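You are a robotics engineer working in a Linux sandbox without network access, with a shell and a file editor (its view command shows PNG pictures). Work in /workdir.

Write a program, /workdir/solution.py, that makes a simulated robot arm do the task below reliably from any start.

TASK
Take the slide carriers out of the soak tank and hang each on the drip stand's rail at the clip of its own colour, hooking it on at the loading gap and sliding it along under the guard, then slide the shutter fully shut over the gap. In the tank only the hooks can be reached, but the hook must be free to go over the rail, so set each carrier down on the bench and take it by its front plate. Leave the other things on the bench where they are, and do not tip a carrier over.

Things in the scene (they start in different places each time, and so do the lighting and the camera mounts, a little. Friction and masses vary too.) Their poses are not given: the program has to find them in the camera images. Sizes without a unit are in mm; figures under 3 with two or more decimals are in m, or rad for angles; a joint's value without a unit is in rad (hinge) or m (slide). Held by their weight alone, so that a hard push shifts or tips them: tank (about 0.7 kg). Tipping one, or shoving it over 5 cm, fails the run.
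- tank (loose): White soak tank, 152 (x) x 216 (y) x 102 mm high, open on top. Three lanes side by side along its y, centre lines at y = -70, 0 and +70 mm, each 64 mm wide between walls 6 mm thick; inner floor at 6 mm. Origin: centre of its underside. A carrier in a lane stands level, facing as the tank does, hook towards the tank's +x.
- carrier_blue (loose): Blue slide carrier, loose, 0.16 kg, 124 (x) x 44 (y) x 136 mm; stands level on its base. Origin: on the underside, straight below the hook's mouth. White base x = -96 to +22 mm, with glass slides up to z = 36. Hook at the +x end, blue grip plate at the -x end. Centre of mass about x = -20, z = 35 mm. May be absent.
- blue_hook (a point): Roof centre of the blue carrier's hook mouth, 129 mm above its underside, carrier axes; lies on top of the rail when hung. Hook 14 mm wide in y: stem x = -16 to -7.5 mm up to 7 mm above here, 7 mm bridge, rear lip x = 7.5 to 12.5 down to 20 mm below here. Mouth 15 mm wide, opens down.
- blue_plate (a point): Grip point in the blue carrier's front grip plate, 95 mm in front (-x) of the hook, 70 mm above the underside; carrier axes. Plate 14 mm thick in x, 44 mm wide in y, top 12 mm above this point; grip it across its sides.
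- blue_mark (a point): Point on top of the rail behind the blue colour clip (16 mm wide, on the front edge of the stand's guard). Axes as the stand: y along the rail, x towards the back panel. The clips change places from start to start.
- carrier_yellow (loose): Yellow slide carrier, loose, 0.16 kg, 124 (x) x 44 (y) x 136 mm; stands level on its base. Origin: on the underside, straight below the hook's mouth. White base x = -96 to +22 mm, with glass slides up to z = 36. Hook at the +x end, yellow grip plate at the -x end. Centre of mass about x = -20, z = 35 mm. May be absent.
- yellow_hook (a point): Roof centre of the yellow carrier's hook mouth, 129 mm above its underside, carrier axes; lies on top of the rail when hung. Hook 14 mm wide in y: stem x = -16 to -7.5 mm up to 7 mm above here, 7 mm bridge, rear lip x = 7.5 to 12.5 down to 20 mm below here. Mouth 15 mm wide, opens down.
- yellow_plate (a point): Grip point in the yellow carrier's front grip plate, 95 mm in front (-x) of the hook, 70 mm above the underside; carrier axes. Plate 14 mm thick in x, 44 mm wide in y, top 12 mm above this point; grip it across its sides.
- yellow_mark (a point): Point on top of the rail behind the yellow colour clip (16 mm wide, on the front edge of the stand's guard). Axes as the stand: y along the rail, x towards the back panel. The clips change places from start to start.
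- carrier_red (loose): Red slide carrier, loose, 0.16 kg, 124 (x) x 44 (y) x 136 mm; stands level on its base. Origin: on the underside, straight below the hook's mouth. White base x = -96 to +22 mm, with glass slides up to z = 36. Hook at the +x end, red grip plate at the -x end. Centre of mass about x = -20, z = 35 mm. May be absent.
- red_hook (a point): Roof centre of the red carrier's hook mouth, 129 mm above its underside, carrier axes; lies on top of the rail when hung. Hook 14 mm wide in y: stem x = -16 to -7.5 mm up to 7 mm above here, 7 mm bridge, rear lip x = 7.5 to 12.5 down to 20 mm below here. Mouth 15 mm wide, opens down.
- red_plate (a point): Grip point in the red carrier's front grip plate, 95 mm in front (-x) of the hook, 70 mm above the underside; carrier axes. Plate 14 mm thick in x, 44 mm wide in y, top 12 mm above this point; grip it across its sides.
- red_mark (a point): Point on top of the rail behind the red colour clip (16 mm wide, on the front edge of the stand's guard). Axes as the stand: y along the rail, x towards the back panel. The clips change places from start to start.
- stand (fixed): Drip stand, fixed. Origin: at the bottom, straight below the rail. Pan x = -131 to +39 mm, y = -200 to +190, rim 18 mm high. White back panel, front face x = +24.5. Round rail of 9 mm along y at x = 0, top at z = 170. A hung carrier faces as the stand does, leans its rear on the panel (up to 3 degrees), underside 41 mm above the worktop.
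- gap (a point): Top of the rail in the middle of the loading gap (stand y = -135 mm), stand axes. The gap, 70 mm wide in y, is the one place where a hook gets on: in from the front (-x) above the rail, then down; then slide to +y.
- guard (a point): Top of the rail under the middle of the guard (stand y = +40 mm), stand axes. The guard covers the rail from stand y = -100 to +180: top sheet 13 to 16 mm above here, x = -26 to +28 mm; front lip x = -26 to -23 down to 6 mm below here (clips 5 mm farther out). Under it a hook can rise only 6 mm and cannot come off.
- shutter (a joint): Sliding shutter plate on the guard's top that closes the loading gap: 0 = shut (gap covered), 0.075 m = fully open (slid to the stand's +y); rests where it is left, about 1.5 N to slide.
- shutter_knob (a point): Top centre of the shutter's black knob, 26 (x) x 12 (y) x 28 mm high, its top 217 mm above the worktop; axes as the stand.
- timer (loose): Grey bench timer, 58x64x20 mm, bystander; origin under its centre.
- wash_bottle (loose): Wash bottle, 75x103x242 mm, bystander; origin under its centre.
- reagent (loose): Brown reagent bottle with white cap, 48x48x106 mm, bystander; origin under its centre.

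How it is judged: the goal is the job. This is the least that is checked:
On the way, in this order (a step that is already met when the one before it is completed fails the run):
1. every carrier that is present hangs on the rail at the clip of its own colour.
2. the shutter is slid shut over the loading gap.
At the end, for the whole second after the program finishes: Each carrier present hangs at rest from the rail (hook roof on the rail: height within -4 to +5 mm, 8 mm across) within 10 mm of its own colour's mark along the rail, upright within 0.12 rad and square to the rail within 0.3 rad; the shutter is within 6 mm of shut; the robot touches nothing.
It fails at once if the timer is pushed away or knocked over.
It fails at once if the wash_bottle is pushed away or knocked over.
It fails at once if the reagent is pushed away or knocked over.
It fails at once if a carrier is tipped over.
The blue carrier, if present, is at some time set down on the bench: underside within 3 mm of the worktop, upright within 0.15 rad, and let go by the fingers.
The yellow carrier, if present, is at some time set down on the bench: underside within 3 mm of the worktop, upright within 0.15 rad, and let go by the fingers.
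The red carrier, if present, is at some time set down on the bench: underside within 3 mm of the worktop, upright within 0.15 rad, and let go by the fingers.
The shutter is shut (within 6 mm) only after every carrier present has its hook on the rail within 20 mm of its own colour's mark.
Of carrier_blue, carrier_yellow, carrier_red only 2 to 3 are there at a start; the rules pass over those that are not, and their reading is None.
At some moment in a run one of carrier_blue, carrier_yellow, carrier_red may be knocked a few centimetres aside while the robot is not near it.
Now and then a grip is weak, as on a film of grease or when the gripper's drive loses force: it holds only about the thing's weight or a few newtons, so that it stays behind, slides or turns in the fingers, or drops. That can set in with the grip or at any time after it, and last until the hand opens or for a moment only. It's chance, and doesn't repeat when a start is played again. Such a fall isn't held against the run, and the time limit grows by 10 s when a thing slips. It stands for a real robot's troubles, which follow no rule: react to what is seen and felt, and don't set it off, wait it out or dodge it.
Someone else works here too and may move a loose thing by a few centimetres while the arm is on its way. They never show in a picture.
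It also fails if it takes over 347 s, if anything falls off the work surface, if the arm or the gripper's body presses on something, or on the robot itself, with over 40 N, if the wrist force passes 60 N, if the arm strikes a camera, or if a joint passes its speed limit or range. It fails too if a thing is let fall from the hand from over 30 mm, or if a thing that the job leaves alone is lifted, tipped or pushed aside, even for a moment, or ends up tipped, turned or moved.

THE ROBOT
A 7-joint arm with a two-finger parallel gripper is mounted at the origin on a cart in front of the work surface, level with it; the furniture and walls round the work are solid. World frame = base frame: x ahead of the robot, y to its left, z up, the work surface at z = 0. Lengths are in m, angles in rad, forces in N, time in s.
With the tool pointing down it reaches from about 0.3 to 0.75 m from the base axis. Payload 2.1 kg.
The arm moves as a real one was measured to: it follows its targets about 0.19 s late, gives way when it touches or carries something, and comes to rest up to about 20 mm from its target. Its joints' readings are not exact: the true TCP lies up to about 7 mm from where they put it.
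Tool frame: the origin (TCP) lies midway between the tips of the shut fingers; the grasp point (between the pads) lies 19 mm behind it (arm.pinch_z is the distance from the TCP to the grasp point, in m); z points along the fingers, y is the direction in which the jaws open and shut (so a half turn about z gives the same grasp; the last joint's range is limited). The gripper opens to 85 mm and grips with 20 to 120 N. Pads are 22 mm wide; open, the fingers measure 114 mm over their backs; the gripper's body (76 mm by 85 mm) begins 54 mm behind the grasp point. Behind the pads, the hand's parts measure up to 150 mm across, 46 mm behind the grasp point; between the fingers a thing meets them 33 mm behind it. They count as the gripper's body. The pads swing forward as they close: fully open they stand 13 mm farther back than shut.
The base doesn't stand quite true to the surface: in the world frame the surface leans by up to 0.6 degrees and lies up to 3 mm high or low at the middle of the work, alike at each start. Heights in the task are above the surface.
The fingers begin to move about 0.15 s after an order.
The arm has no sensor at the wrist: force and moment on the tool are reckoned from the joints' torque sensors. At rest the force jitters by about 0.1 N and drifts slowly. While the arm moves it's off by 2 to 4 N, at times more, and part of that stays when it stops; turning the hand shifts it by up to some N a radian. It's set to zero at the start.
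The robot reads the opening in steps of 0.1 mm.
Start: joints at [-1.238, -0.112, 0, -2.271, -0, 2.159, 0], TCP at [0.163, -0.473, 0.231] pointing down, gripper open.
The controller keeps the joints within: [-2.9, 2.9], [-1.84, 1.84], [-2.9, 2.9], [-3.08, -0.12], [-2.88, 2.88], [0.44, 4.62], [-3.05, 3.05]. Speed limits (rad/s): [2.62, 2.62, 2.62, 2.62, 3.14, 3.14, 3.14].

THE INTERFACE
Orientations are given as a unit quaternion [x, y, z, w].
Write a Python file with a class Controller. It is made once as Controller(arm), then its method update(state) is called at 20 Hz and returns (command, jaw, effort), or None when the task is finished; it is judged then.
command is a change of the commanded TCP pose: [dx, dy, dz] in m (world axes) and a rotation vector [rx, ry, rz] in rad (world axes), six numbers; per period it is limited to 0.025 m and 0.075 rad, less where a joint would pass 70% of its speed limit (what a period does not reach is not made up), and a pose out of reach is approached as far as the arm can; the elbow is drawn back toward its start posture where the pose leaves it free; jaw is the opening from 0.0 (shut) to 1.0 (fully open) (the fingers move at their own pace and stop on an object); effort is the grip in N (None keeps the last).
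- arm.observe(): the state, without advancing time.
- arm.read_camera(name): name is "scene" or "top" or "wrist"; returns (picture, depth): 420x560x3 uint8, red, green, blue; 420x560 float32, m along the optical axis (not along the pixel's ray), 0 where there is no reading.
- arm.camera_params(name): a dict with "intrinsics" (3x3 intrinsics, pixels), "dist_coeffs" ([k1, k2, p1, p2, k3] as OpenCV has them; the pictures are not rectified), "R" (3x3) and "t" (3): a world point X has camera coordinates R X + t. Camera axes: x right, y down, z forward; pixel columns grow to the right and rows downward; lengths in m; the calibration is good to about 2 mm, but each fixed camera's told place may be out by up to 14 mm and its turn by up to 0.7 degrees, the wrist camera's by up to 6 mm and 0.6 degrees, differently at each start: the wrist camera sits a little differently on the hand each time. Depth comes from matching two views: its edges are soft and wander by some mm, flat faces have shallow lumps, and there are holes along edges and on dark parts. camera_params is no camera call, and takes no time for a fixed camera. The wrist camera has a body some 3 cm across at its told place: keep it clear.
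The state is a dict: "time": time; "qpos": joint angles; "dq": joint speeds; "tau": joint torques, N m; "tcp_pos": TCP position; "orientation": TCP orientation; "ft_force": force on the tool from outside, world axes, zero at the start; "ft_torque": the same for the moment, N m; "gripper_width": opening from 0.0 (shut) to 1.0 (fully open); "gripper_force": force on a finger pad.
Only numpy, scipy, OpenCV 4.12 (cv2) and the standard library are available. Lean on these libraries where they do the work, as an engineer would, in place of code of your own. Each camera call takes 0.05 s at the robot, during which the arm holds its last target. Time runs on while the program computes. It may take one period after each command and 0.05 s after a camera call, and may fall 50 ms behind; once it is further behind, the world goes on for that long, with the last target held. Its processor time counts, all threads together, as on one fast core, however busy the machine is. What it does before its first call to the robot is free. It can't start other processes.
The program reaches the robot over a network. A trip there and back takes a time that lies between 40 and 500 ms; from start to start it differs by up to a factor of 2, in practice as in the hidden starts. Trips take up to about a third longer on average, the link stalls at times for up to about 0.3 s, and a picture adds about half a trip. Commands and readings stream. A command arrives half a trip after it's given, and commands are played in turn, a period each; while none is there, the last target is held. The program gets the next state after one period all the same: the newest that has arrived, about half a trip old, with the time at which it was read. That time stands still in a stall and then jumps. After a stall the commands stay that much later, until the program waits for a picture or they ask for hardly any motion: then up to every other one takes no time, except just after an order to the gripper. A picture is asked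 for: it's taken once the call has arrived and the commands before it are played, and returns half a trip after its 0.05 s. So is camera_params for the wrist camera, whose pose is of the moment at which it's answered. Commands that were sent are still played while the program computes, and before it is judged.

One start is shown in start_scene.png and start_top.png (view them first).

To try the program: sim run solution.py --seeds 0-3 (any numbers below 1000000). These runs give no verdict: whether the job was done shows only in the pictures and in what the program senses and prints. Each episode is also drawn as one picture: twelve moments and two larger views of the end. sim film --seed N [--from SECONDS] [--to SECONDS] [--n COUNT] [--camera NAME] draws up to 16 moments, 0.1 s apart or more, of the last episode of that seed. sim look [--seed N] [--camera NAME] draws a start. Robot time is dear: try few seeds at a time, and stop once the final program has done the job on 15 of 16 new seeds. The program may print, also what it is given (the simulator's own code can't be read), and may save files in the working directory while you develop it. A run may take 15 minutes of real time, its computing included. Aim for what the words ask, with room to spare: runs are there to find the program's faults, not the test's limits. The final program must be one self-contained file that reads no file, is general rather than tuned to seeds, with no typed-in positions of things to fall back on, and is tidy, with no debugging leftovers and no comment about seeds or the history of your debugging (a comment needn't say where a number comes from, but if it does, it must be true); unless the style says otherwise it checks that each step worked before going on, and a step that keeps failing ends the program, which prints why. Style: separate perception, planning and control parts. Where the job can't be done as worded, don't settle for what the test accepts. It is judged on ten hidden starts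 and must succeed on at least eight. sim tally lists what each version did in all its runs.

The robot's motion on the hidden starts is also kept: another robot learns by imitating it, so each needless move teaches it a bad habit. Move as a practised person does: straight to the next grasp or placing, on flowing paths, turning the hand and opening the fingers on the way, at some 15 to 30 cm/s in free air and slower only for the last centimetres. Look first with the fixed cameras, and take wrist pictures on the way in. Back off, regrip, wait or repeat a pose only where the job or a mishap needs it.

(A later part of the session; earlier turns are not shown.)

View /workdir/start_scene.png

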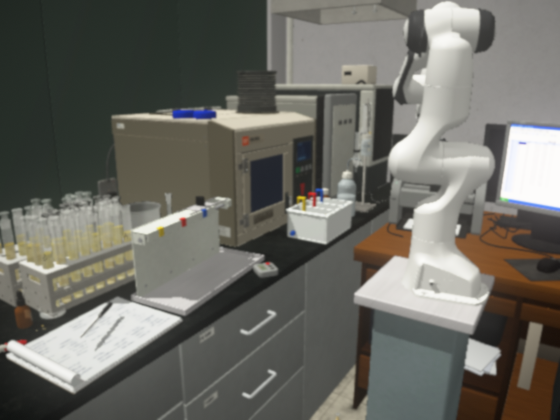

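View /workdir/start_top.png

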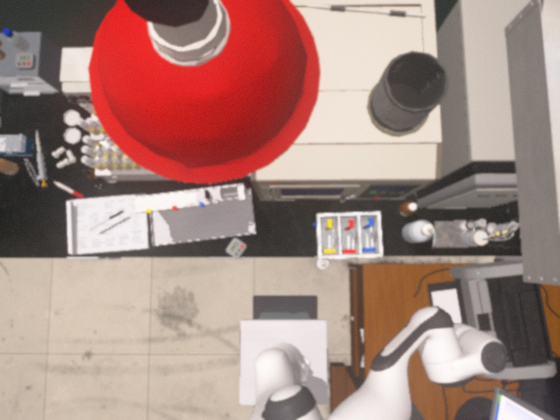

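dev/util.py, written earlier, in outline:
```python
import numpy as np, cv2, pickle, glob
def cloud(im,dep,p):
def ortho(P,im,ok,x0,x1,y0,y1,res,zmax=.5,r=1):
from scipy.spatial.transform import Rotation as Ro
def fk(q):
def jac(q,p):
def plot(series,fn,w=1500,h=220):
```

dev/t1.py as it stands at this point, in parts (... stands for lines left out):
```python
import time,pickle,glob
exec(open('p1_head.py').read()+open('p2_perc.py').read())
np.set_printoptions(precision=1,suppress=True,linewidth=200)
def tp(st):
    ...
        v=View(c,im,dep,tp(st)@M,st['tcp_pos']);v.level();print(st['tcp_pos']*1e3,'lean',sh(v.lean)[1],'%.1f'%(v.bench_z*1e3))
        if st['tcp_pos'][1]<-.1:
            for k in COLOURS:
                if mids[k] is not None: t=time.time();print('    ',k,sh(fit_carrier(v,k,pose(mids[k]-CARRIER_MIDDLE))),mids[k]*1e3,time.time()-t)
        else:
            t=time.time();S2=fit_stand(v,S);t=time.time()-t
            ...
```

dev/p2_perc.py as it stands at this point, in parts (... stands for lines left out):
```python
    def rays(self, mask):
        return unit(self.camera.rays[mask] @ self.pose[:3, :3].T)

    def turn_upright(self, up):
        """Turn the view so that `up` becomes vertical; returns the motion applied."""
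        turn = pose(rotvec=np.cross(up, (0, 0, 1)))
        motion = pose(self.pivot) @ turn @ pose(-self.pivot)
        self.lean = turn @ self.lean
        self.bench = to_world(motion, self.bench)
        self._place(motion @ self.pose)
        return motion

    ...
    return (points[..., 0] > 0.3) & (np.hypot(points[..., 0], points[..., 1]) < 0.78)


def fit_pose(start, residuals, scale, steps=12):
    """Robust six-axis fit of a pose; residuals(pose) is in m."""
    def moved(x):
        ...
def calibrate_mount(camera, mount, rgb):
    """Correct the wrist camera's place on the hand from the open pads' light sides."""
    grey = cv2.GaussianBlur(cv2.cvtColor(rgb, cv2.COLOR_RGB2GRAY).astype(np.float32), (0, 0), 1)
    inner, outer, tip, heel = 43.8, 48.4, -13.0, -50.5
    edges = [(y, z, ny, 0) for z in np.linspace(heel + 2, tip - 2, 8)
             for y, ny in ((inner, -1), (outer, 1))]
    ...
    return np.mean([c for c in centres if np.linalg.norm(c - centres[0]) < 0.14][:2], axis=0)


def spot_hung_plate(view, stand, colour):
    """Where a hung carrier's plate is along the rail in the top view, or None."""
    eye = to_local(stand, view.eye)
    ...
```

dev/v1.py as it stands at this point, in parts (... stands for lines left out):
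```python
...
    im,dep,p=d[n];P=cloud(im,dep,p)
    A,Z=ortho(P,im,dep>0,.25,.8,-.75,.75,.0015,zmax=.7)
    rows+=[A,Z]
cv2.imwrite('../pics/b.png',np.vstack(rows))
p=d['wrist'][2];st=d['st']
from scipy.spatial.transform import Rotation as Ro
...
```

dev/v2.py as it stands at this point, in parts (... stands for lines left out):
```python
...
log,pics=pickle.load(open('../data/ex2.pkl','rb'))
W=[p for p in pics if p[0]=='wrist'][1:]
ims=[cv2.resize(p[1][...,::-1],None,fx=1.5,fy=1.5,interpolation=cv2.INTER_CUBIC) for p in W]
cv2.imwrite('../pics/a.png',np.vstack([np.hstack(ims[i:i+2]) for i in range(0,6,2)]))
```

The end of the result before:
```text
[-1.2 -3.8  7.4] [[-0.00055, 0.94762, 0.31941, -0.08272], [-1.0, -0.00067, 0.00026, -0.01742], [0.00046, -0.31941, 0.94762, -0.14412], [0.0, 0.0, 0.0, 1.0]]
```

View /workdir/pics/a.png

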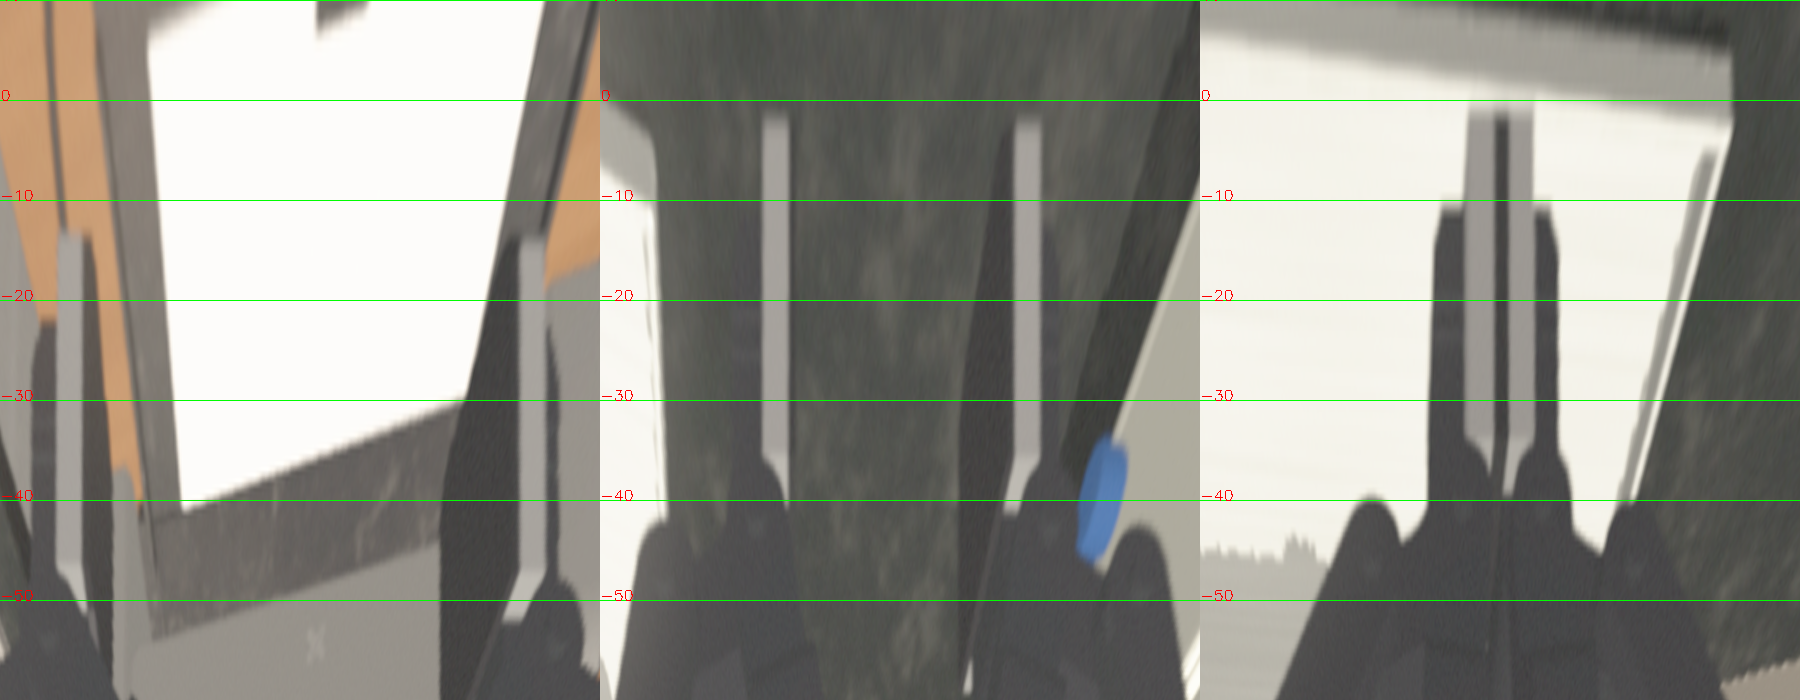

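```bash
cd /workdir/dev; python3 - <<'E'
s=open('p2_perc.py').read()
s=s.replace("43.8, 48.4, -13.0, -50.5","43.6, 48.8, -18.0, -51.0")
s=s.replace("def fit_pose(start, residuals, scale, steps=12)","def fit_pose(start, residuals, scale, steps=25)").replace("ftol=3e-3","ftol=1e-3")
s+='''
def plate_is_free(view, carrier):
    """Whether the fingers have room on both sides of a carrier's plate."""
    points = view.points[::2, ::2][view.valid[::2, ::2]]
    x, y, z = to_local(carrier, points[points[:, 2] < view.bench_z + TANK_HEIGHT + 0.01]).T
    solid = cv2.erode((view.depth > 0.19).astype(np.uint8), window(9))[::2, ::2][view.valid[::2, ::2]]
    solid = solid[points[:, 2] < view.bench_z + TANK_HEIGHT + 0.01] > 0
    return (solid & (np.abs(x - PLATE[0]) < 0.03) & (np.abs(np.abs(y) - 0.045) < 0.018)
            & (z > 0.045)).sum() < 40


def find_free_place(view, yaw, near):
    """The carrier origin on the bench, in the top view, with most room round it and close to `near`."""
    cell = 4 * MM
    grid = np.mgrid[0.3:0.7:cell, near[1] - 0.4:near[1] + 0.1:cell]
    cells = np.dstack([*grid, np.full_like(grid[0], view.bench_z)])
    u, v = np.moveaxis(view.camera.project(to_local(view.pose, cells)), -1, 0)
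    height = view.points[..., 2] - view.bench_z
    bare = (view.grey < 1.5 * view.bench_grey + 15) & (~view.valid | (np.abs(height) < 0.015))
    bare = ndimage.binary_opening(ndimage.binary_closing(bare), window(3))
    tall = ndimage.binary_opening(view.valid & (height > 0.05))

    def room(free):
        """Least distance from the carrier's centre line to a cell that isn't free."""
        gap = ndimage.distance_transform_edt(
            ndimage.map_coordinates(free.astype(np.uint8), [v, u], order=0)) * cell
        steps = np.outer(np.linspace(0, 0.08, 5), (np.cos(yaw), np.sin(yaw))) / cell
        return np.min([ndimage.shift(gap, step, order=1) for step in steps], axis=0)

    on_bench, for_hand = room(bare), room(~tall)
    score = (2 * np.minimum(on_bench, 0.055) + np.minimum(for_hand, 0.1)
             - 0.1 * np.linalg.norm(cells - near, axis=-1))
    best = np.unravel_index(score.argmax(), score.shape)
    return cells[best] if on_bench[best] > 0.03 else None


def find_knob(view, stand):
    """Where the shutter's knob is along the stand in a wrist view, or None."""
    rays = view.camera.rays @ (stand[:3, :3].T @ view.pose[:3, :3]).T.astype(np.float32)
    eye = to_local(stand, view.eye)
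    front, low, high = KNOB.centre[0, 0] - KNOB.half[0, 0], 0.194, 0.212
    with np.errstate(divide="ignore", invalid="ignore"):
        reach = (front - eye[0]) / rays[..., 0]
    y, z = eye[1] + reach * rays[..., 1], eye[2] + reach * rays[..., 2]
    band = (reach > 0) & (z > low) & (z < high) & (np.abs(y - KNOB_SHUT_Y - 0.04) < 0.07)
    return band, y

'''
open('p2_perc.py','w').write(s)
E
cat > p3_ctl.py <<'E'

# ======================================================================================
# Control
# ======================================================================================

FAST, MEDIUM, SLOW = 0.26, 0.14, 0.06      # m/s
TURN_RADIUS = 0.25      # m of travel that take as long as a radian of turn
EVERY_WAY = np.eye(3)


@dataclass
class Leg:
    """A straight stretch of a path; the jaws are sent to `opening` (m) as it begins."""
    goal: np.ndarray
    speed: float = FAST
    opening: float | None = None


class Hand:
    """Moves the hand. Its motions are generators that yield one command per period.

    The joint readings put the hand a degree or two askew; `lean` is the correction that
    the cameras last found, and every pose going in or out of this class includes it.
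    """
    GAIN = 2.0              # 1/s, of the feedback that works off friction and sag
    MAX_BIAS = np.array([0.018] * 3 + [0.07] * 3)
    SCALE = np.array([1.0] * 3 + [TURN_RADIUS] * 3)

    def __init__(self, state):
        self.lean = np.eye(4)
        self.state, self.speed = state, 0.0
        self.opening, self.effort = JAW_SPAN, 60.0
        self._target = self._sent = self.read(state)
        self._recent = deque([self._target] * 14, maxlen=14)
        self._bias = np.zeros(6)
        self._fresh = False

    @staticmethod
    def read(state):
        return pose(state["tcp_pos"], Rotation.from_quat(state["orientation"]).as_rotvec())

    @staticmethod
    def _offset(T, step):
        moved = pose(rotvec=step[3:]) @ T
        moved[:3, 3] = T[:3, 3] + step[:3]
        return moved

    @staticmethod
    def _step(A, B):
        return np.r_[B[:3, 3] - A[:3, 3], cv2.Rodrigues(B[:3, :3] @ A[:3, :3].T)[0].ravel()]

    @staticmethod
    def _turned(turn, T):
        turned = T.copy()
        turned[:3, :3] = turn[:3, :3] @ T[:3, :3]
        return turned

    def sense(self, state):
        elapsed = state["time"] - self.state["time"]
        self._fresh = elapsed > 0
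        if self._fresh:
            moved = self._step(self.read(self.state), self.read(state)) * self.SCALE
            self.speed, self.state = np.linalg.norm(moved) / elapsed, state

    @property
    def pose(self):
        return self._turned(self.lean, self.read(self.state))

    @property
    def target(self):
        return self._turned(self.lean, self._target)

    @property
    def width(self):
        return self.state["gripper_width"] * JAW_SPAN

    @property
    def force(self):
        return self.state["ft_force"]

    def _off_path(self):
        """From the hand to the nearest pose of its recent path, along which it lags."""
        now = self.read(self.state)
        path = np.array([self._step(now, T) for T in self._recent]) * self.SCALE
        if self.speed < 0.02 and np.abs(path[-1] - path[-5]).max() < 1 * MM:
            return path[-1] / self.SCALE
        start, stretch = path[:-4], np.diff(path[:-3], axis=0)
        share = np.clip(-(start * stretch).sum(1) / ((stretch ** 2).sum(1) + 1e-12), 0, 1)
        nearest = start + share[:, None] * stretch
        return nearest[(nearest ** 2).sum(1).argmin()] / self.SCALE

    def _command(self, target, free=EVERY_WAY):
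        """The command for this period; feedback acts only along the `free` directions."""
        self._target = target
        self._recent.append(target)
        if self._fresh:
            error = np.clip(self._off_path(), -self.MAX_BIAS / 3, self.MAX_BIAS / 3)
            error[:3] = free @ error[:3]
            self._bias = np.clip(self._bias + self.GAIN * PERIOD * error, -self.MAX_BIAS, self.MAX_BIAS)
        step = self._step(self._sent, self._offset(target, self._bias))
        step /= max(1.0, np.linalg.norm(step[:3]) / 0.022, np.linalg.norm(step[3:]) / 0.07)
        self._sent = self._offset(self._sent, step)
        return step, self.opening / JAW_SPAN, self.effort

    def move(self, *legs, until=None, free=EVERY_WAY, blend=0.45):
        """Follow the legs with rounded corners. Returns False if `until()` cut the move short."""
        origin = self._target
        knots = np.array([np.zeros(6)] + [
            self._step(origin, self._turned(self.lean.T, leg.goal)) for leg in legs])
        stretches = np.diff(knots, axis=0) * self.SCALE
        lengths = np.maximum(*np.linalg.norm(stretches.reshape(-1, 2, 3), axis=2).T)
        times = np.r_[0, np.cumsum(lengths / [leg.speed for leg in legs] + 1e-6)]
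        kernel = np.hanning(round(blend / PERIOD) + 2)[1:-1]
        clock = np.arange(-len(kernel) + 2, np.ceil(times[-1] / PERIOD) + len(kernel)) * PERIOD
        path = np.array([np.convolve(np.interp(clock, times, column), kernel / kernel.sum(), "valid")
                         for column in knots.T]).T
        for k, step in enumerate(path):
            for leg, begins in zip(legs, times):
                if leg.opening is not None and (k + 1) * PERIOD >= begins:
                    self.opening = leg.opening
            if until and until():
                self._target = self.read(self.state)
                return False
            yield self._command(self._offset(origin, step), free)
        return True

    def settle(self, within=1.0, patience=0.6, free=EVERY_WAY):
        """Hold the target until the hand is at rest, and for a while until it is `within` m."""
        for k in range(40):
            error = np.linalg.norm(free @ (self._target[:3, 3] - self.state["tcp_pos"]))
            if self._fresh and self.speed < 0.025 and (
                    error < min(within, 0.012) or k * PERIOD > patience):
                return
            yield self._command(self._target, free)

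    def order_jaws(self, opening, effort=None):
        self.opening, self.effort = opening, effort or self.effort
        yield self._command(self._target, 0 * EVERY_WAY)

    def wait_for_jaws(self, done):
        """Hold still until `done()`; returns whether that came about."""
        for _ in range(40):
            if done():
                return True
            yield self._command(self._target, 0 * EVERY_WAY)
        return False

E
cat > p4_plan.py <<'E'

# ======================================================================================
# Planning
# ======================================================================================

def tool_pose(xyz, tilt):
    """The hand pointing down and `tilt` forward, jaws along y, camera behind."""
    return pose(np.array(xyz) * MM, (0, -tilt, 0)) @ pose(rotvec=(np.pi, 0, 0))


# Hand poses in a carrier's axes; the tilt keeps the wrist clear of what stands behind.
HOOK_LOOK, HOOK_GRIP = tool_pose((-25, 0, 180), 0.25), tool_pose((-6, 0, 111), 0.25)
PLATE_LOOK, PLATE_GRIP = tool_pose((-93, 0, 104), 0.12), tool_pose((-93, 0, 49), 0.12)
HOOK_OPENING, PLATE_OPENING = 42 * MM, 72 * MM
TRAVEL_HEIGHT = 0.175       # fingertips clear the hooks in the tank and hung carriers' plates
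HUNG_Z = RAIL_TOP - HOOK[2]
MAX_MISHAPS = 5             # for each carrier, and for the shutter


class Mishap(Exception):
    """A step did not work; it is planned anew from a fresh look."""


class Stuck(Exception):
    """The job can't be carried on."""


class Eyes:
    """Takes the pictures and keeps the hand's lean up to date."""

    def __init__(self, arm, hand):
        self.arm, self.hand = arm, hand
        self.top_camera = Camera(arm.camera_params("top"))
        self.wrist_camera = Camera(arm.camera_params("wrist"))
        told = inverse(hand.pose) @ self.wrist_camera.pose
        self.mount = calibrate_mount(self.wrist_camera, told, arm.read_camera("wrist")[0])

    def top(self, like=None):
        """A top view, levelled on the bench or the same as the view `like`."""
        picture = self.arm.read_camera("top")
        if like is None:
            view = View(self.top_camera, *picture, self.top_camera.pose, (0.5, 0, 0))
            view.level()
        else:
            view = View(self.top_camera, *picture, like.pose, like.pivot)
            view.bench_z, view.bench_grey = like.bench_z, like.bench_grey
        return view

    def wrist(self):
        """A levelled wrist view, taken with the hand at rest."""
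        picture = self.arm.read_camera("wrist")
        self.hand.sense(self.arm.observe())
        tool = self.hand.pose
        view = View(self.wrist_camera, *picture, tool @ self.mount, tool[:3, 3])
        view.level()
        return view


class Job:
    """The task, as a generator of commands."""

    def __init__(self, arm, hand):
        self.hand, self.eyes = hand, Eyes(arm, hand)
        self.survey = self.eyes.top()
        self.stand_from_top = find_stand(self.survey)
        if self.stand_from_top is None:
            raise Stuck("the stand isn't in the top picture")
        self.stand = self.stand_from_top.copy()
        self.top_shift = np.array([0, 0, -self.survey.bench_z])     # top view to world
        self.stand[:3, 3] += self.top_shift
        self.bench_z = 0.0
        self.carriers, self.marks = {}, {}
        self.measured, self.rested, self.by_hook, self.done = set(), set(), set(), set()
        for colour in COLOURS:
            if self.spot(self.survey, colour):
                self.by_hook.add(colour)
                self.marks[colour] = find_mark(self.survey, self.stand_from_top, colour)
        if not self.carriers or None in self.marks.values():
            raise Stuck("the carriers or their clips aren't in the top picture")
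        self.looking_at = None      # the carrier that the last wrist view fixed, if still valid

    def run(self):
        mishaps = dict.fromkeys([*self.carriers, None], 0)
        while True:
            colour = self.next_carrier()
            try:
                if colour is None:
                    if (yield from self.shut_shutter()):
                        return
                elif self.on_rail(colour):
                    yield from self.move_along_rail(colour)
                elif colour in self.by_hook:
                    yield from self.set_on_bench(colour)
                else:
                    yield from self.hang(colour)
            except Mishap as mishap:
                print(f"{self.hand.state['time']:.1f} s, {colour or 'shutter'}: {mishap}")
                mishaps[colour] += 1
                if mishaps[colour] > MAX_MISHAPS:
                    raise Stuck(f"{colour or 'shutter'} keeps failing: {mishap}") from mishap
                if colour:
                    yield from self.recover(colour)

    def next_carrier(self):
        """Carriers astray on the rail come first, then the one that hangs farthest in."""
        left = [colour for colour in self.carriers if colour not in self.done]
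        return max(left, key=lambda c: (self.on_rail(c), self.marks[c]), default=None)

    # ---- what is where ----------------------------------------------------------------

    def hook_on_stand(self, carrier):
        return to_local(self.stand, to_world(carrier, HOOK))

    def on_rail(self, colour):
        x, y, z = self.hook_on_stand(self.carriers[colour])
        return abs(x) < 0.012 and abs(z - RAIL_TOP) < 0.01 and abs(y) < GUARD_END

    def hung_at(self, y, x=0.0, z=0.0):
        """The pose of a carrier whose hook is at y on the rail, or x and z from there."""
        return self.stand @ pose((x, y, HUNG_Z + z))

    def spot(self, top, colour):
        """Take a carrier's rough place from a top view; returns whether it was seen."""
        middle = spot_carrier(top, self.stand_from_top, colour)
        if middle is not None:
            origin = middle + self.top_shift - CARRIER_MIDDLE
            self.carriers[colour] = level_pose((*origin[:2], self.bench_z + 6 * MM))
        return middle is not None

    def look(self, with_stand=False):
        """A wrist view, with which the hand's lean, the bench and the stand are updated."""
        yield from self.hand.settle()
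        view = self.eyes.wrist()
        stand = fit_stand(view, self.stand) if with_stand else None
        if stand is not None:
            # The top camera knows the stand's heading better than the joint readings do.
            stand = view.turn((0, 0, yaw_of(self.stand_from_top) - yaw_of(stand))) @ stand
            self.stand = stand
        view.saw_stand = stand is not None
        self.hand.lean = view.lean @ self.hand.lean
        self.bench_z = view.bench_z
        return view

    def measure(self, view, colour):
        """Fix a carrier's pose from a wrist view."""
        carrier = fit_carrier(view, colour, self.carriers[colour])
        if carrier is None:
            raise Mishap("not found where it was expected")
        if not self.measured:
            self.tie_top_view(to_world(carrier, CARRIER_MIDDLE)
                              - to_world(self.carriers[colour], CARRIER_MIDDLE))
        self.measured.add(colour)
        self.carriers[colour] = carrier
        return carrier

    def tie_top_view(self, error):
        """Move all that the top camera placed by the error found in one thing."""
        error = np.clip(error, -0.02, 0.02) * (1, 1, 0)
        self.top_shift += error
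        self.stand = shifted(self.stand, error)
        self.carriers = {colour: shifted(T, error) for colour, T in self.carriers.items()}

    def check_hung(self, top):
        """Put carriers that a top view shows away from their clips back on the list."""
        for colour in list(self.done):
            y = spot_hung_plate(top, self.stand_from_top, colour)
            if y is not None and abs(y - self.marks[colour]) > 0.01:
                print(f"{colour} has moved along the rail")
                self.carriers[colour] = self.hung_at(y)
                self.done.remove(colour)

    # ---- motions that the steps share -------------------------------------------------

    def way_to(self, goal, opening):
        """Legs that take the empty hand to a goal, over whatever stands between."""
        here, legs = self.hand.target, []
        if np.linalg.norm(goal[:2, 3] - here[:2, 3]) < 0.11 and goal[2, 3] > here[2, 3] - 0.02:
            if goal[2, 3] > here[2, 3] + 0.03:
                legs.append(Leg(shifted(here, (0, 0, 0.03))))
            return legs + [Leg(goal, opening=opening)]
        height = self.bench_z + TRAVEL_HEIGHT
        if here[2, 3] < height - 0.005:
            legs.append(Leg(shifted(here, (-0.015, 0, height - 0.01 - here[2, 3]))))
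        if goal[2, 3] < height - 0.005:
            legs.append(Leg(shifted(goal, (-0.01, 0, height - goal[2, 3])), opening=opening))
        return legs + [Leg(goal, opening=opening)]

    def pushed(self, limit):
        """A test for the force on the hand having changed by `limit` N from now."""
        before = self.hand.force
        return lambda: np.linalg.norm(self.hand.force - before) > limit

    def reach_and_close(self, grip, effort):
        """Go down to a grip pose, from straight above it, and order the jaws shut."""
        above = shifted(grip, (0, 0, min(0.035, max(0.0, self.hand.target[2, 3] - grip[2, 3]))))
        near = shifted(grip, (0, 0, min(0.012, above[2, 3] - grip[2, 3])))
        if not (yield from self.hand.move(Leg(above, 0.18), Leg(near, MEDIUM), Leg(grip, SLOW),
                                          until=self.pushed(12), blend=0.35)):
            raise Mishap("the fingers ran into something")
        yield from self.hand.settle(within=3 * MM)
        yield from self.hand.order_jaws(0.0, effort)

    def confirm_grip(self, width):
        hand = self.hand
        yield from hand.wait_for_jaws(lambda: hand.width < width / 2 or (
            hand.state["gripper_force"] > 15 and hand.width < width + 3 * MM))
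        if abs(hand.width - width) > 4 * MM:
            raise Mishap(f"the jaws closed to {hand.width / MM:.0f} mm")

    def carry(self, colour, held, width, *legs, limit=15, **options):
        """Move a held carrier through poses of its own. Returns False if it met resistance."""
        hand, blocked = self.hand, self.pushed(limit)

        def lost():
            return hand.width < width - 5 * MM

        finished = yield from hand.move(
            *[Leg(leg.goal @ inverse(held), leg.speed) for leg in legs],
            until=lambda: lost() or blocked(), **options)
        self.carriers[colour] = hand.pose @ held
        if lost():
            raise Mishap("slipped out of the fingers")
        return finished

    # ---- the steps --------------------------------------------------------------------

    def set_on_bench(self, colour):
        """Lift a carrier by its hook and set it down on a free part of the bench."""
        hand = self.hand
        yield from hand.move(*self.way_to(self.carriers[colour] @ HOOK_LOOK, HOOK_OPENING))
        carrier = self.measure((yield from self.look()), colour)
        yield from self.reach_and_close(carrier @ HOOK_GRIP, 80)
        top = self.eyes.top(like=self.survey)       # while the jaws close
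        self.check_hung(top)
        yaw = yaw_of(self.stand) / 2
        place = find_free_place(top, yaw, to_world(self.stand_from_top, (0, GAP_Y, 0)))
        if place is None:
            raise Mishap("no free place on the bench")
        place = level_pose((*(place + self.top_shift)[:2], self.bench_z), yaw)
        yield from self.confirm_grip(HOOK_WIDTH)
        held = centred(inverse(hand.pose) @ carrier, HOOK)

        clear = TANK_HEIGHT + 0.028
        lifted = shifted(carrier, (0, 0, max(self.bench_z + clear - carrier[2, 3], 0.03)))
        away = place[:3, 3] - carrier[:3, 3]
        beyond = shifted(place, (0, 0, clear) - 0.04 * unit(away * (1, 1, 0)))
        if not (yield from self.carry(
                colour, held, HOOK_WIDTH, Leg(shifted(carrier, (0, 0, 0.015)), MEDIUM),
                Leg(lifted, 0.2), Leg(beyond), Leg(shifted(place, (0, 0, 0.07))),
                Leg(shifted(place, (0, 0, 0.025)), 0.18), Leg(shifted(place, (0, 0, -2 * MM)), SLOW))):
            raise Mishap("bumped into something")
        yield from hand.settle(within=3.5 * MM, patience=0.4)
        self.carriers[colour] = hand.pose @ held
        yield from hand.order_jaws(PLATE_OPENING)
        yield from hand.wait_for_jaws(lambda: hand.width > HOOK_WIDTH + 4 * MM)
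        self.by_hook.remove(colour)

    def hang(self, colour):
        """Take a carrier by its plate, hook it on at the gap and slide it to its clip."""
        hand = self.hand
        yield from hand.move(*self.way_to(self.carriers[colour] @ PLATE_LOOK, PLATE_OPENING))
        view = yield from self.look(with_stand=True)
        carrier = self.measure(view, colour)
        yield from self.reach_and_close(carrier @ PLATE_GRIP, 110)
        yield from self.confirm_grip(PLATE_WIDTH)
        held = squared(inverse(hand.pose) @ carrier)

        over = 0.03     # the hook's lip passes 10 mm above the rail
        if not (yield from self.carry(
                colour, held, PLATE_WIDTH, Leg(shifted(carrier, (0, 0, 0.04)), MEDIUM),
                Leg(self.hung_at(GAP_Y, -0.05, over), 0.2))):
            raise Mishap("bumped into something")
        view = yield from self.look(with_stand=True)
        seen = fit_carrier(view, colour, hand.pose @ held)
        if seen is None or np.linalg.norm(to_world(seen, HOOK) - to_world(hand.pose @ held, HOOK)) > 0.007:
            raise Mishap("turned in the fingers")

        yield from self.carry(colour, held, PLATE_WIDTH, Leg(self.hung_at(GAP_Y, -0.015, over), MEDIUM),
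                              Leg(self.hung_at(GAP_Y, 2 * MM, over), SLOW), blend=0.3)
        yield from hand.settle(within=2.5 * MM, patience=0.3)
        yield from self.carry(colour, held, PLATE_WIDTH, Leg(self.hung_at(GAP_Y, 1 * MM, -1 * MM), SLOW),
                              limit=8, blend=0.3)
        yield from hand.settle(within=3 * MM, patience=0.3)
        if self.hook_on_stand(hand.pose @ held)[2] > RAIL_TOP + 5 * MM:
            raise Mishap("the hook did not drop over the rail")
        yield from self.slide_and_release(colour, held, Leg(self.hung_at(GUARD_START, 0, -1 * MM), 0.08))

    def slide_and_release(self, colour, held, *lead_in):
        hand, along = self.hand, np.outer(self.stand[:3, 1], self.stand[:3, 1])
        if not (yield from self.carry(colour, held, PLATE_WIDTH, *lead_in,
                                      Leg(self.hung_at(self.marks[colour], 0, -1 * MM), 0.15), free=along)):
            raise Mishap("jammed on the rail")
        yield from hand.settle(within=1.5 * MM, free=along)
        yield from hand.order_jaws(PLATE_OPENING)
        top = self.eyes.top(like=self.survey)       # while the jaws open
        for other in self.by_hook - self.measured:
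            self.spot(top, other)
        yield from hand.wait_for_jaws(lambda: hand.width > PLATE_WIDTH + 10 * MM)
        carrier = self.measure((yield from self.look(with_stand=True)), colour)
        if not self.on_rail(colour):
            raise Mishap("is not hanging on the rail")
        self.done.add(colour)

    def shut_shutter(self):
        hand = self.hand
        yield from hand.move(*self.way_to(self.stand @ tool_pose((-50, 0, 265), 0.35), PLATE_OPENING))
        view = yield from self.look(with_stand=True)
        for colour in self.carriers:
            self.measure(view, colour)
        back = PLATE_OPENING / 2 + 0.01
        y0, y1 = KNOB_SHUT_Y + SHUTTER_TRAVEL + 0.006 + back + 0.012, KNOB_SHUT_Y + 0.006 + back - 0.006
        yield from hand.move(Leg(self.stand @ tool_pose((0, y0 / MM, 222), 0.35)),
                             Leg(self.stand @ tool_pose((0, y0 / MM, 195), 0.35), MEDIUM),
                             Leg(self.stand @ tool_pose((0, y1 / MM, 195), 0.35), 0.08), until=self.pushed(10))
        yield from hand.settle()
        yield from hand.move(Leg(self.stand @ tool_pose((-5, y1 / MM + 10, 215), 0.35), MEDIUM),
                             Leg(self.stand @ tool_pose((-50, y1 / MM + 10, 265), 0.35)))
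        view = yield from self.look(with_stand=True)
        return True

    def recover(self, colour):
        yield from self.look()
        raise Stuck("recovery")


def centred(held, point):
    """A carrier's pose in the hand once the jaws have centred `point` and squared it."""
    y = np.array([0, np.sign(held[1, 1]), 0])
    at = to_world(held, point) * (1, 0, 1)
    T = pose(rotvec=np.cross(held[:3, 1], y)) @ held
    T[:3, 3] = at - T[:3, :3] @ point
    return T


def squared(held):
    return centred(held, PLATE)


class Controller:
    def __init__(self, arm):
        self.arm = arm
        self.hand = None
        self.commands = self._commands()

    def _commands(self):
        try:
            yield from Job(self.arm, self.hand).run()
        except Stuck as reason:
            print(f"Stopped: {reason}")

    def update(self, state):
        if self.hand is None:
            self.hand = Hand(state)
        self.hand.sense(state)
        return next(self.commands, None)
E
python3 - <<'E'
s=open('p2_perc.py').read()
s=s.replace('''    def turn_upright(self, up):
        """Turn the view so that `up` becomes vertical; returns the motion applied."""
        turn = pose(rotvec=np.cross(up, (0, 0, 1)))
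''','''    def turn_upright(self, up):
        return self.turn(np.cross(up, (0, 0, 1)))

    def turn(self, rotvec):
        """Turn the view about its pivot; returns the motion applied."""
        turn = pose(rotvec=rotvec)
''')
open('p2_perc.py','w').write(s)
E
cat > wrap_tail.py <<'E'

import pickle as _pk, os as _os, time as _tm, traceback as _tb
_Inner=Controller
_LOG={'states':[],'pics':[],'fits':[]}
def _sh(T): return None if T is None else '%s %s'%((T[:3,3]*1e3).round(1),(Rotation.from_matrix(T[:3,:3]).as_rotvec()*1e3).round())
class _Arm:
    def __init__(s,a): s.a=a; s.pinch_z=a.pinch_z
    def observe(s): return s.a.observe()
    def camera_params(s,n):
        p=s.a.camera_params(n);_LOG['cam_'+n]=p;return p
    def read_camera(s,n):
        r=s.a.read_camera(n);_LOG['pics'].append((n,r[0],r[1],s.a.observe()));return r
def _spy(name):
    f=globals()[name]
    def g(view,*a,**k):
        before=view.pose.copy();t=_tm.process_time();r=f(view,*a,**k)
        _LOG['fits'].append(dict(name=name,pic=[i for i,p in enumerate(_LOG['pics']) if p[1] is view.rgb][0],before=before,pose=view.pose.copy(),args=a,kw=k,r=r,dt=_tm.process_time()-t,bz=view.bench_z,bg=view.bench_grey))
        return r
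    globals()[name]=g
for _n in ('fit_stand','fit_carrier','find_mark','spot_hung_plate','find_free_place','find_knob','plate_is_free'): _spy(_n)
class Controller:
    def __init__(s,arm): s.c=_Inner(_Arm(arm))
    def update(s,st):
        try: r=s.c.update(st)
        except Exception: print(_tb.format_exc());r=None
        h=s.c.hand;g=s.c.commands;names=[]
        while g is not None and g.gi_frame is not None: names.append(g.gi_code.co_name);g=g.gi_yieldfrom
        _LOG['states'].append((st,h._target.copy(),h._sent.copy(),h._bias.copy(),h.lean.copy(),h.opening,'/'.join(names[2:])))
        s.n=getattr(s,'n',0)+1
        if r is None:
            fn='/workdir/data/r_%s_%d.pkl'%(_tm.strftime('%H%M%S'),_os.getpid());_pk.dump(_LOG,open(fn,'wb'));print('log',fn)
        return r
E
cat > build.sh <<'E'
cd /workdir/dev; cat p1_head.py p2_perc.py p3_ctl.py p4_plan.py > ../solution.py; cat ../solution.py wrap_tail.py > logged.py
E
cat > an.py <<'E'
import sys,pickle,glob
sys.path.insert(0,'..')
from solution import *
from util import plot
src=open('t1.py').read();exec(src[src.index('def draw'):])
np.set_printoptions(precision=1,suppress=True,linewidth=200)
def sh(T): return None if T is None else '%s %s'%((T[:3,3]*1e3).round(1),(Rotation.from_matrix(T[:3,:3]).as_rotvec()*1e3).round())
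def load(k): 
    return pickle.load(open(sorted(glob.glob('../data/r_*%s*.pkl'%k))[-1],'rb'))
def view(L,i,P):
    n,im,dep,st=L['pics'][i];return View(Camera(L['cam_'+n]),im,dep,P,st['tcp_pos'])
if __name__=='__main__':
    L=load(sys.argv[1] if len(sys.argv)>1 else '');S=L['states']
    t0,t1=(float(sys.argv[2]),float(sys.argv[3])) if len(sys.argv)>3 else (0,999)
    last=None;o=[]
    for s in S:
        if s[6]!=last and t0<=s[0]['time']<=t1: o.append('%.2f %s'%(s[0]['time'],s[6]))
        last=s[6]
    print(' | '.join(o))
    S=[s for s in S if t0<=s[0]['time']<=t1];t=[s[0]['time'] for s in S]
    ims={};stand=None
    for f in L['fits']:
        n,im,dep,st=L['pics'][f['pic']];r=f['r']
        if not t0<=st['time']<=t1: continue
        d=sh(r) if isinstance(r,np.ndarray) and r.shape==(4,4) else r if r is None or isinstance(r,(bool,np.bool_)) else np.array(r)*1e3
        if f['name']=='fit_stand' and r is not None: stand=inverse(f['pose'])@r,f['pic']
        if f['name']=='fit_carrier' and r is not None:
            d+=' hook-guess %s'%((to_world(r,HOOK)-to_world(f['args'][1],HOOK))*1e3)
            if stand and stand[1]==f['pic']: C=inverse(f['pose']@stand[0])@r;d+=' hook@stand %s %s'%(to_world(C,HOOK)*1e3,Rotation.from_matrix(C[:3,:3]).as_rotvec()*1e3)
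        print('%.1f'%st['time'],f['pic'],f['name'],[a for a in f['args'] if isinstance(a,str)],d,'%.0fms'%(f['dt']*1e3))
        if n=='wrist':
            I=ims.setdefault(f['pic'],im[...,::-1].copy());cv2.putText(I,'%d %.1f'%(f['pic'],st['time']),(5,20),0,.6,(255,0,255),2)
            if isinstance(r,np.ndarray) and r.shape==(4,4): draw(view(L,f['pic'],f['pose']),r,PAN if f['name']=='fit_stand' else CARRIER,I,1)
    for i,p in enumerate(L['pics']):
        if p[0]=='wrist' and i not in ims and i>0 and t0<=p[3]['time']<=t1: ims[i]=p[1][...,::-1]
    I=[ims[k] for k in sorted(ims)][:16]
    if I:
        I+=[I[0]*0]*(-len(I)%4);cv2.imwrite('../pics/b.png',np.vstack([np.hstack(I[i:i+4]) for i in range(0,len(I),4)]))
    P=np.array([s[0]['tcp_pos'] for s in S])*1e3
    E=np.array([Hand._step(Hand.read(s[0]),s[1]) for s in S])*1e3
    plot([('pos',t,P),('err',t,E[:,:3].clip(-12,12)),('roterr',t,E[:,3:].clip(-40,40)),('bias',t,[s[3][:3]*1e3 for s in S]),('F',t,[s[0]['ft_force'] for s in S]),('T',t,[s[0]['ft_torque'] for s in S]),('width,force',t,[(s[0]['gripper_width']*85,s[0]['gripper_force']) for s in S])],'../pics/a.png',w=1900)
E
sh build.sh; cd ..; sim run dev/logged.py --seeds 1; cd dev; python3 an.py
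```

```text
seed 1: ran (13.77 s, 0.15 s of it while the program computed)
  peaks (forces smoothed over 0.04 s; joint_speed as a share of its limit): {'wrist_N': 12.11, 'joint_speed': 0.2}
  printed:
    12.2 s, red: bumped into something
    Stopped: recovery
    log /workdir/data/r_075012_1314.pkl
seed 1 drawn, picture: /workdir/pics/film_11_1.png
1 run
0.00 set_on_bench/move | 2.55 set_on_bench/look/settle | 3.15 set_on_bench/reach_and_close/move | 4.29 set_on_bench/reach_and_close/settle | 4.60 set_on_bench/reach_and_close/order_jaws | 4.65 set_on_bench/confirm_grip/wait_for_jaws | 5.09 set_on_bench/carry/move | 7.94 set_on_bench/settle | 8.39 set_on_bench/order_jaws | 8.43 set_on_bench/wait_for_jaws | 8.69 hang/move | 9.48 hang/look/settle | 10.09 hang/reach_and_close/move | 11.08 hang/reach_and_close/settle | 11.69 hang/reach_and_close/order_jaws | 11.74 hang/confirm_grip/wait_for_jaws | 12.14 hang/carry/move | 12.19 recover/look/settle | 12.24 
0.5 1 fit_stand [] [551.4 340.8   3. ] [ -0.   0. 208.] 19ms
0.5 1 find_mark ['blue'] -46.227805879608006 0ms
0.5 1 find_mark ['red'] 139.68894195091397 4ms
3.4 2 fit_carrier ['red'] [ 511.9 -231.2    9. ] [-11.  -2. 104.] hook-guess [ 10.1 -13.3   3. ] 16ms
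4.8 3 find_free_place [] [520.   32.7   3. ] 16ms
10.3 4 fit_stand [] [549.4 329.8   2.4] [  0.  -0. 266.] 16ms
10.3 4 fit_carrier ['red'] [523.5   9.9   1.3] [-16.   3.  32.] hook-guess [-0.5 -1.1 -1.9] hook@stand [-107.5 -295.4  127.8] [ -15.4    4.8 -176.5] 18ms
```

View /workdir/pics/a.png

View /workdir/pics/b.png

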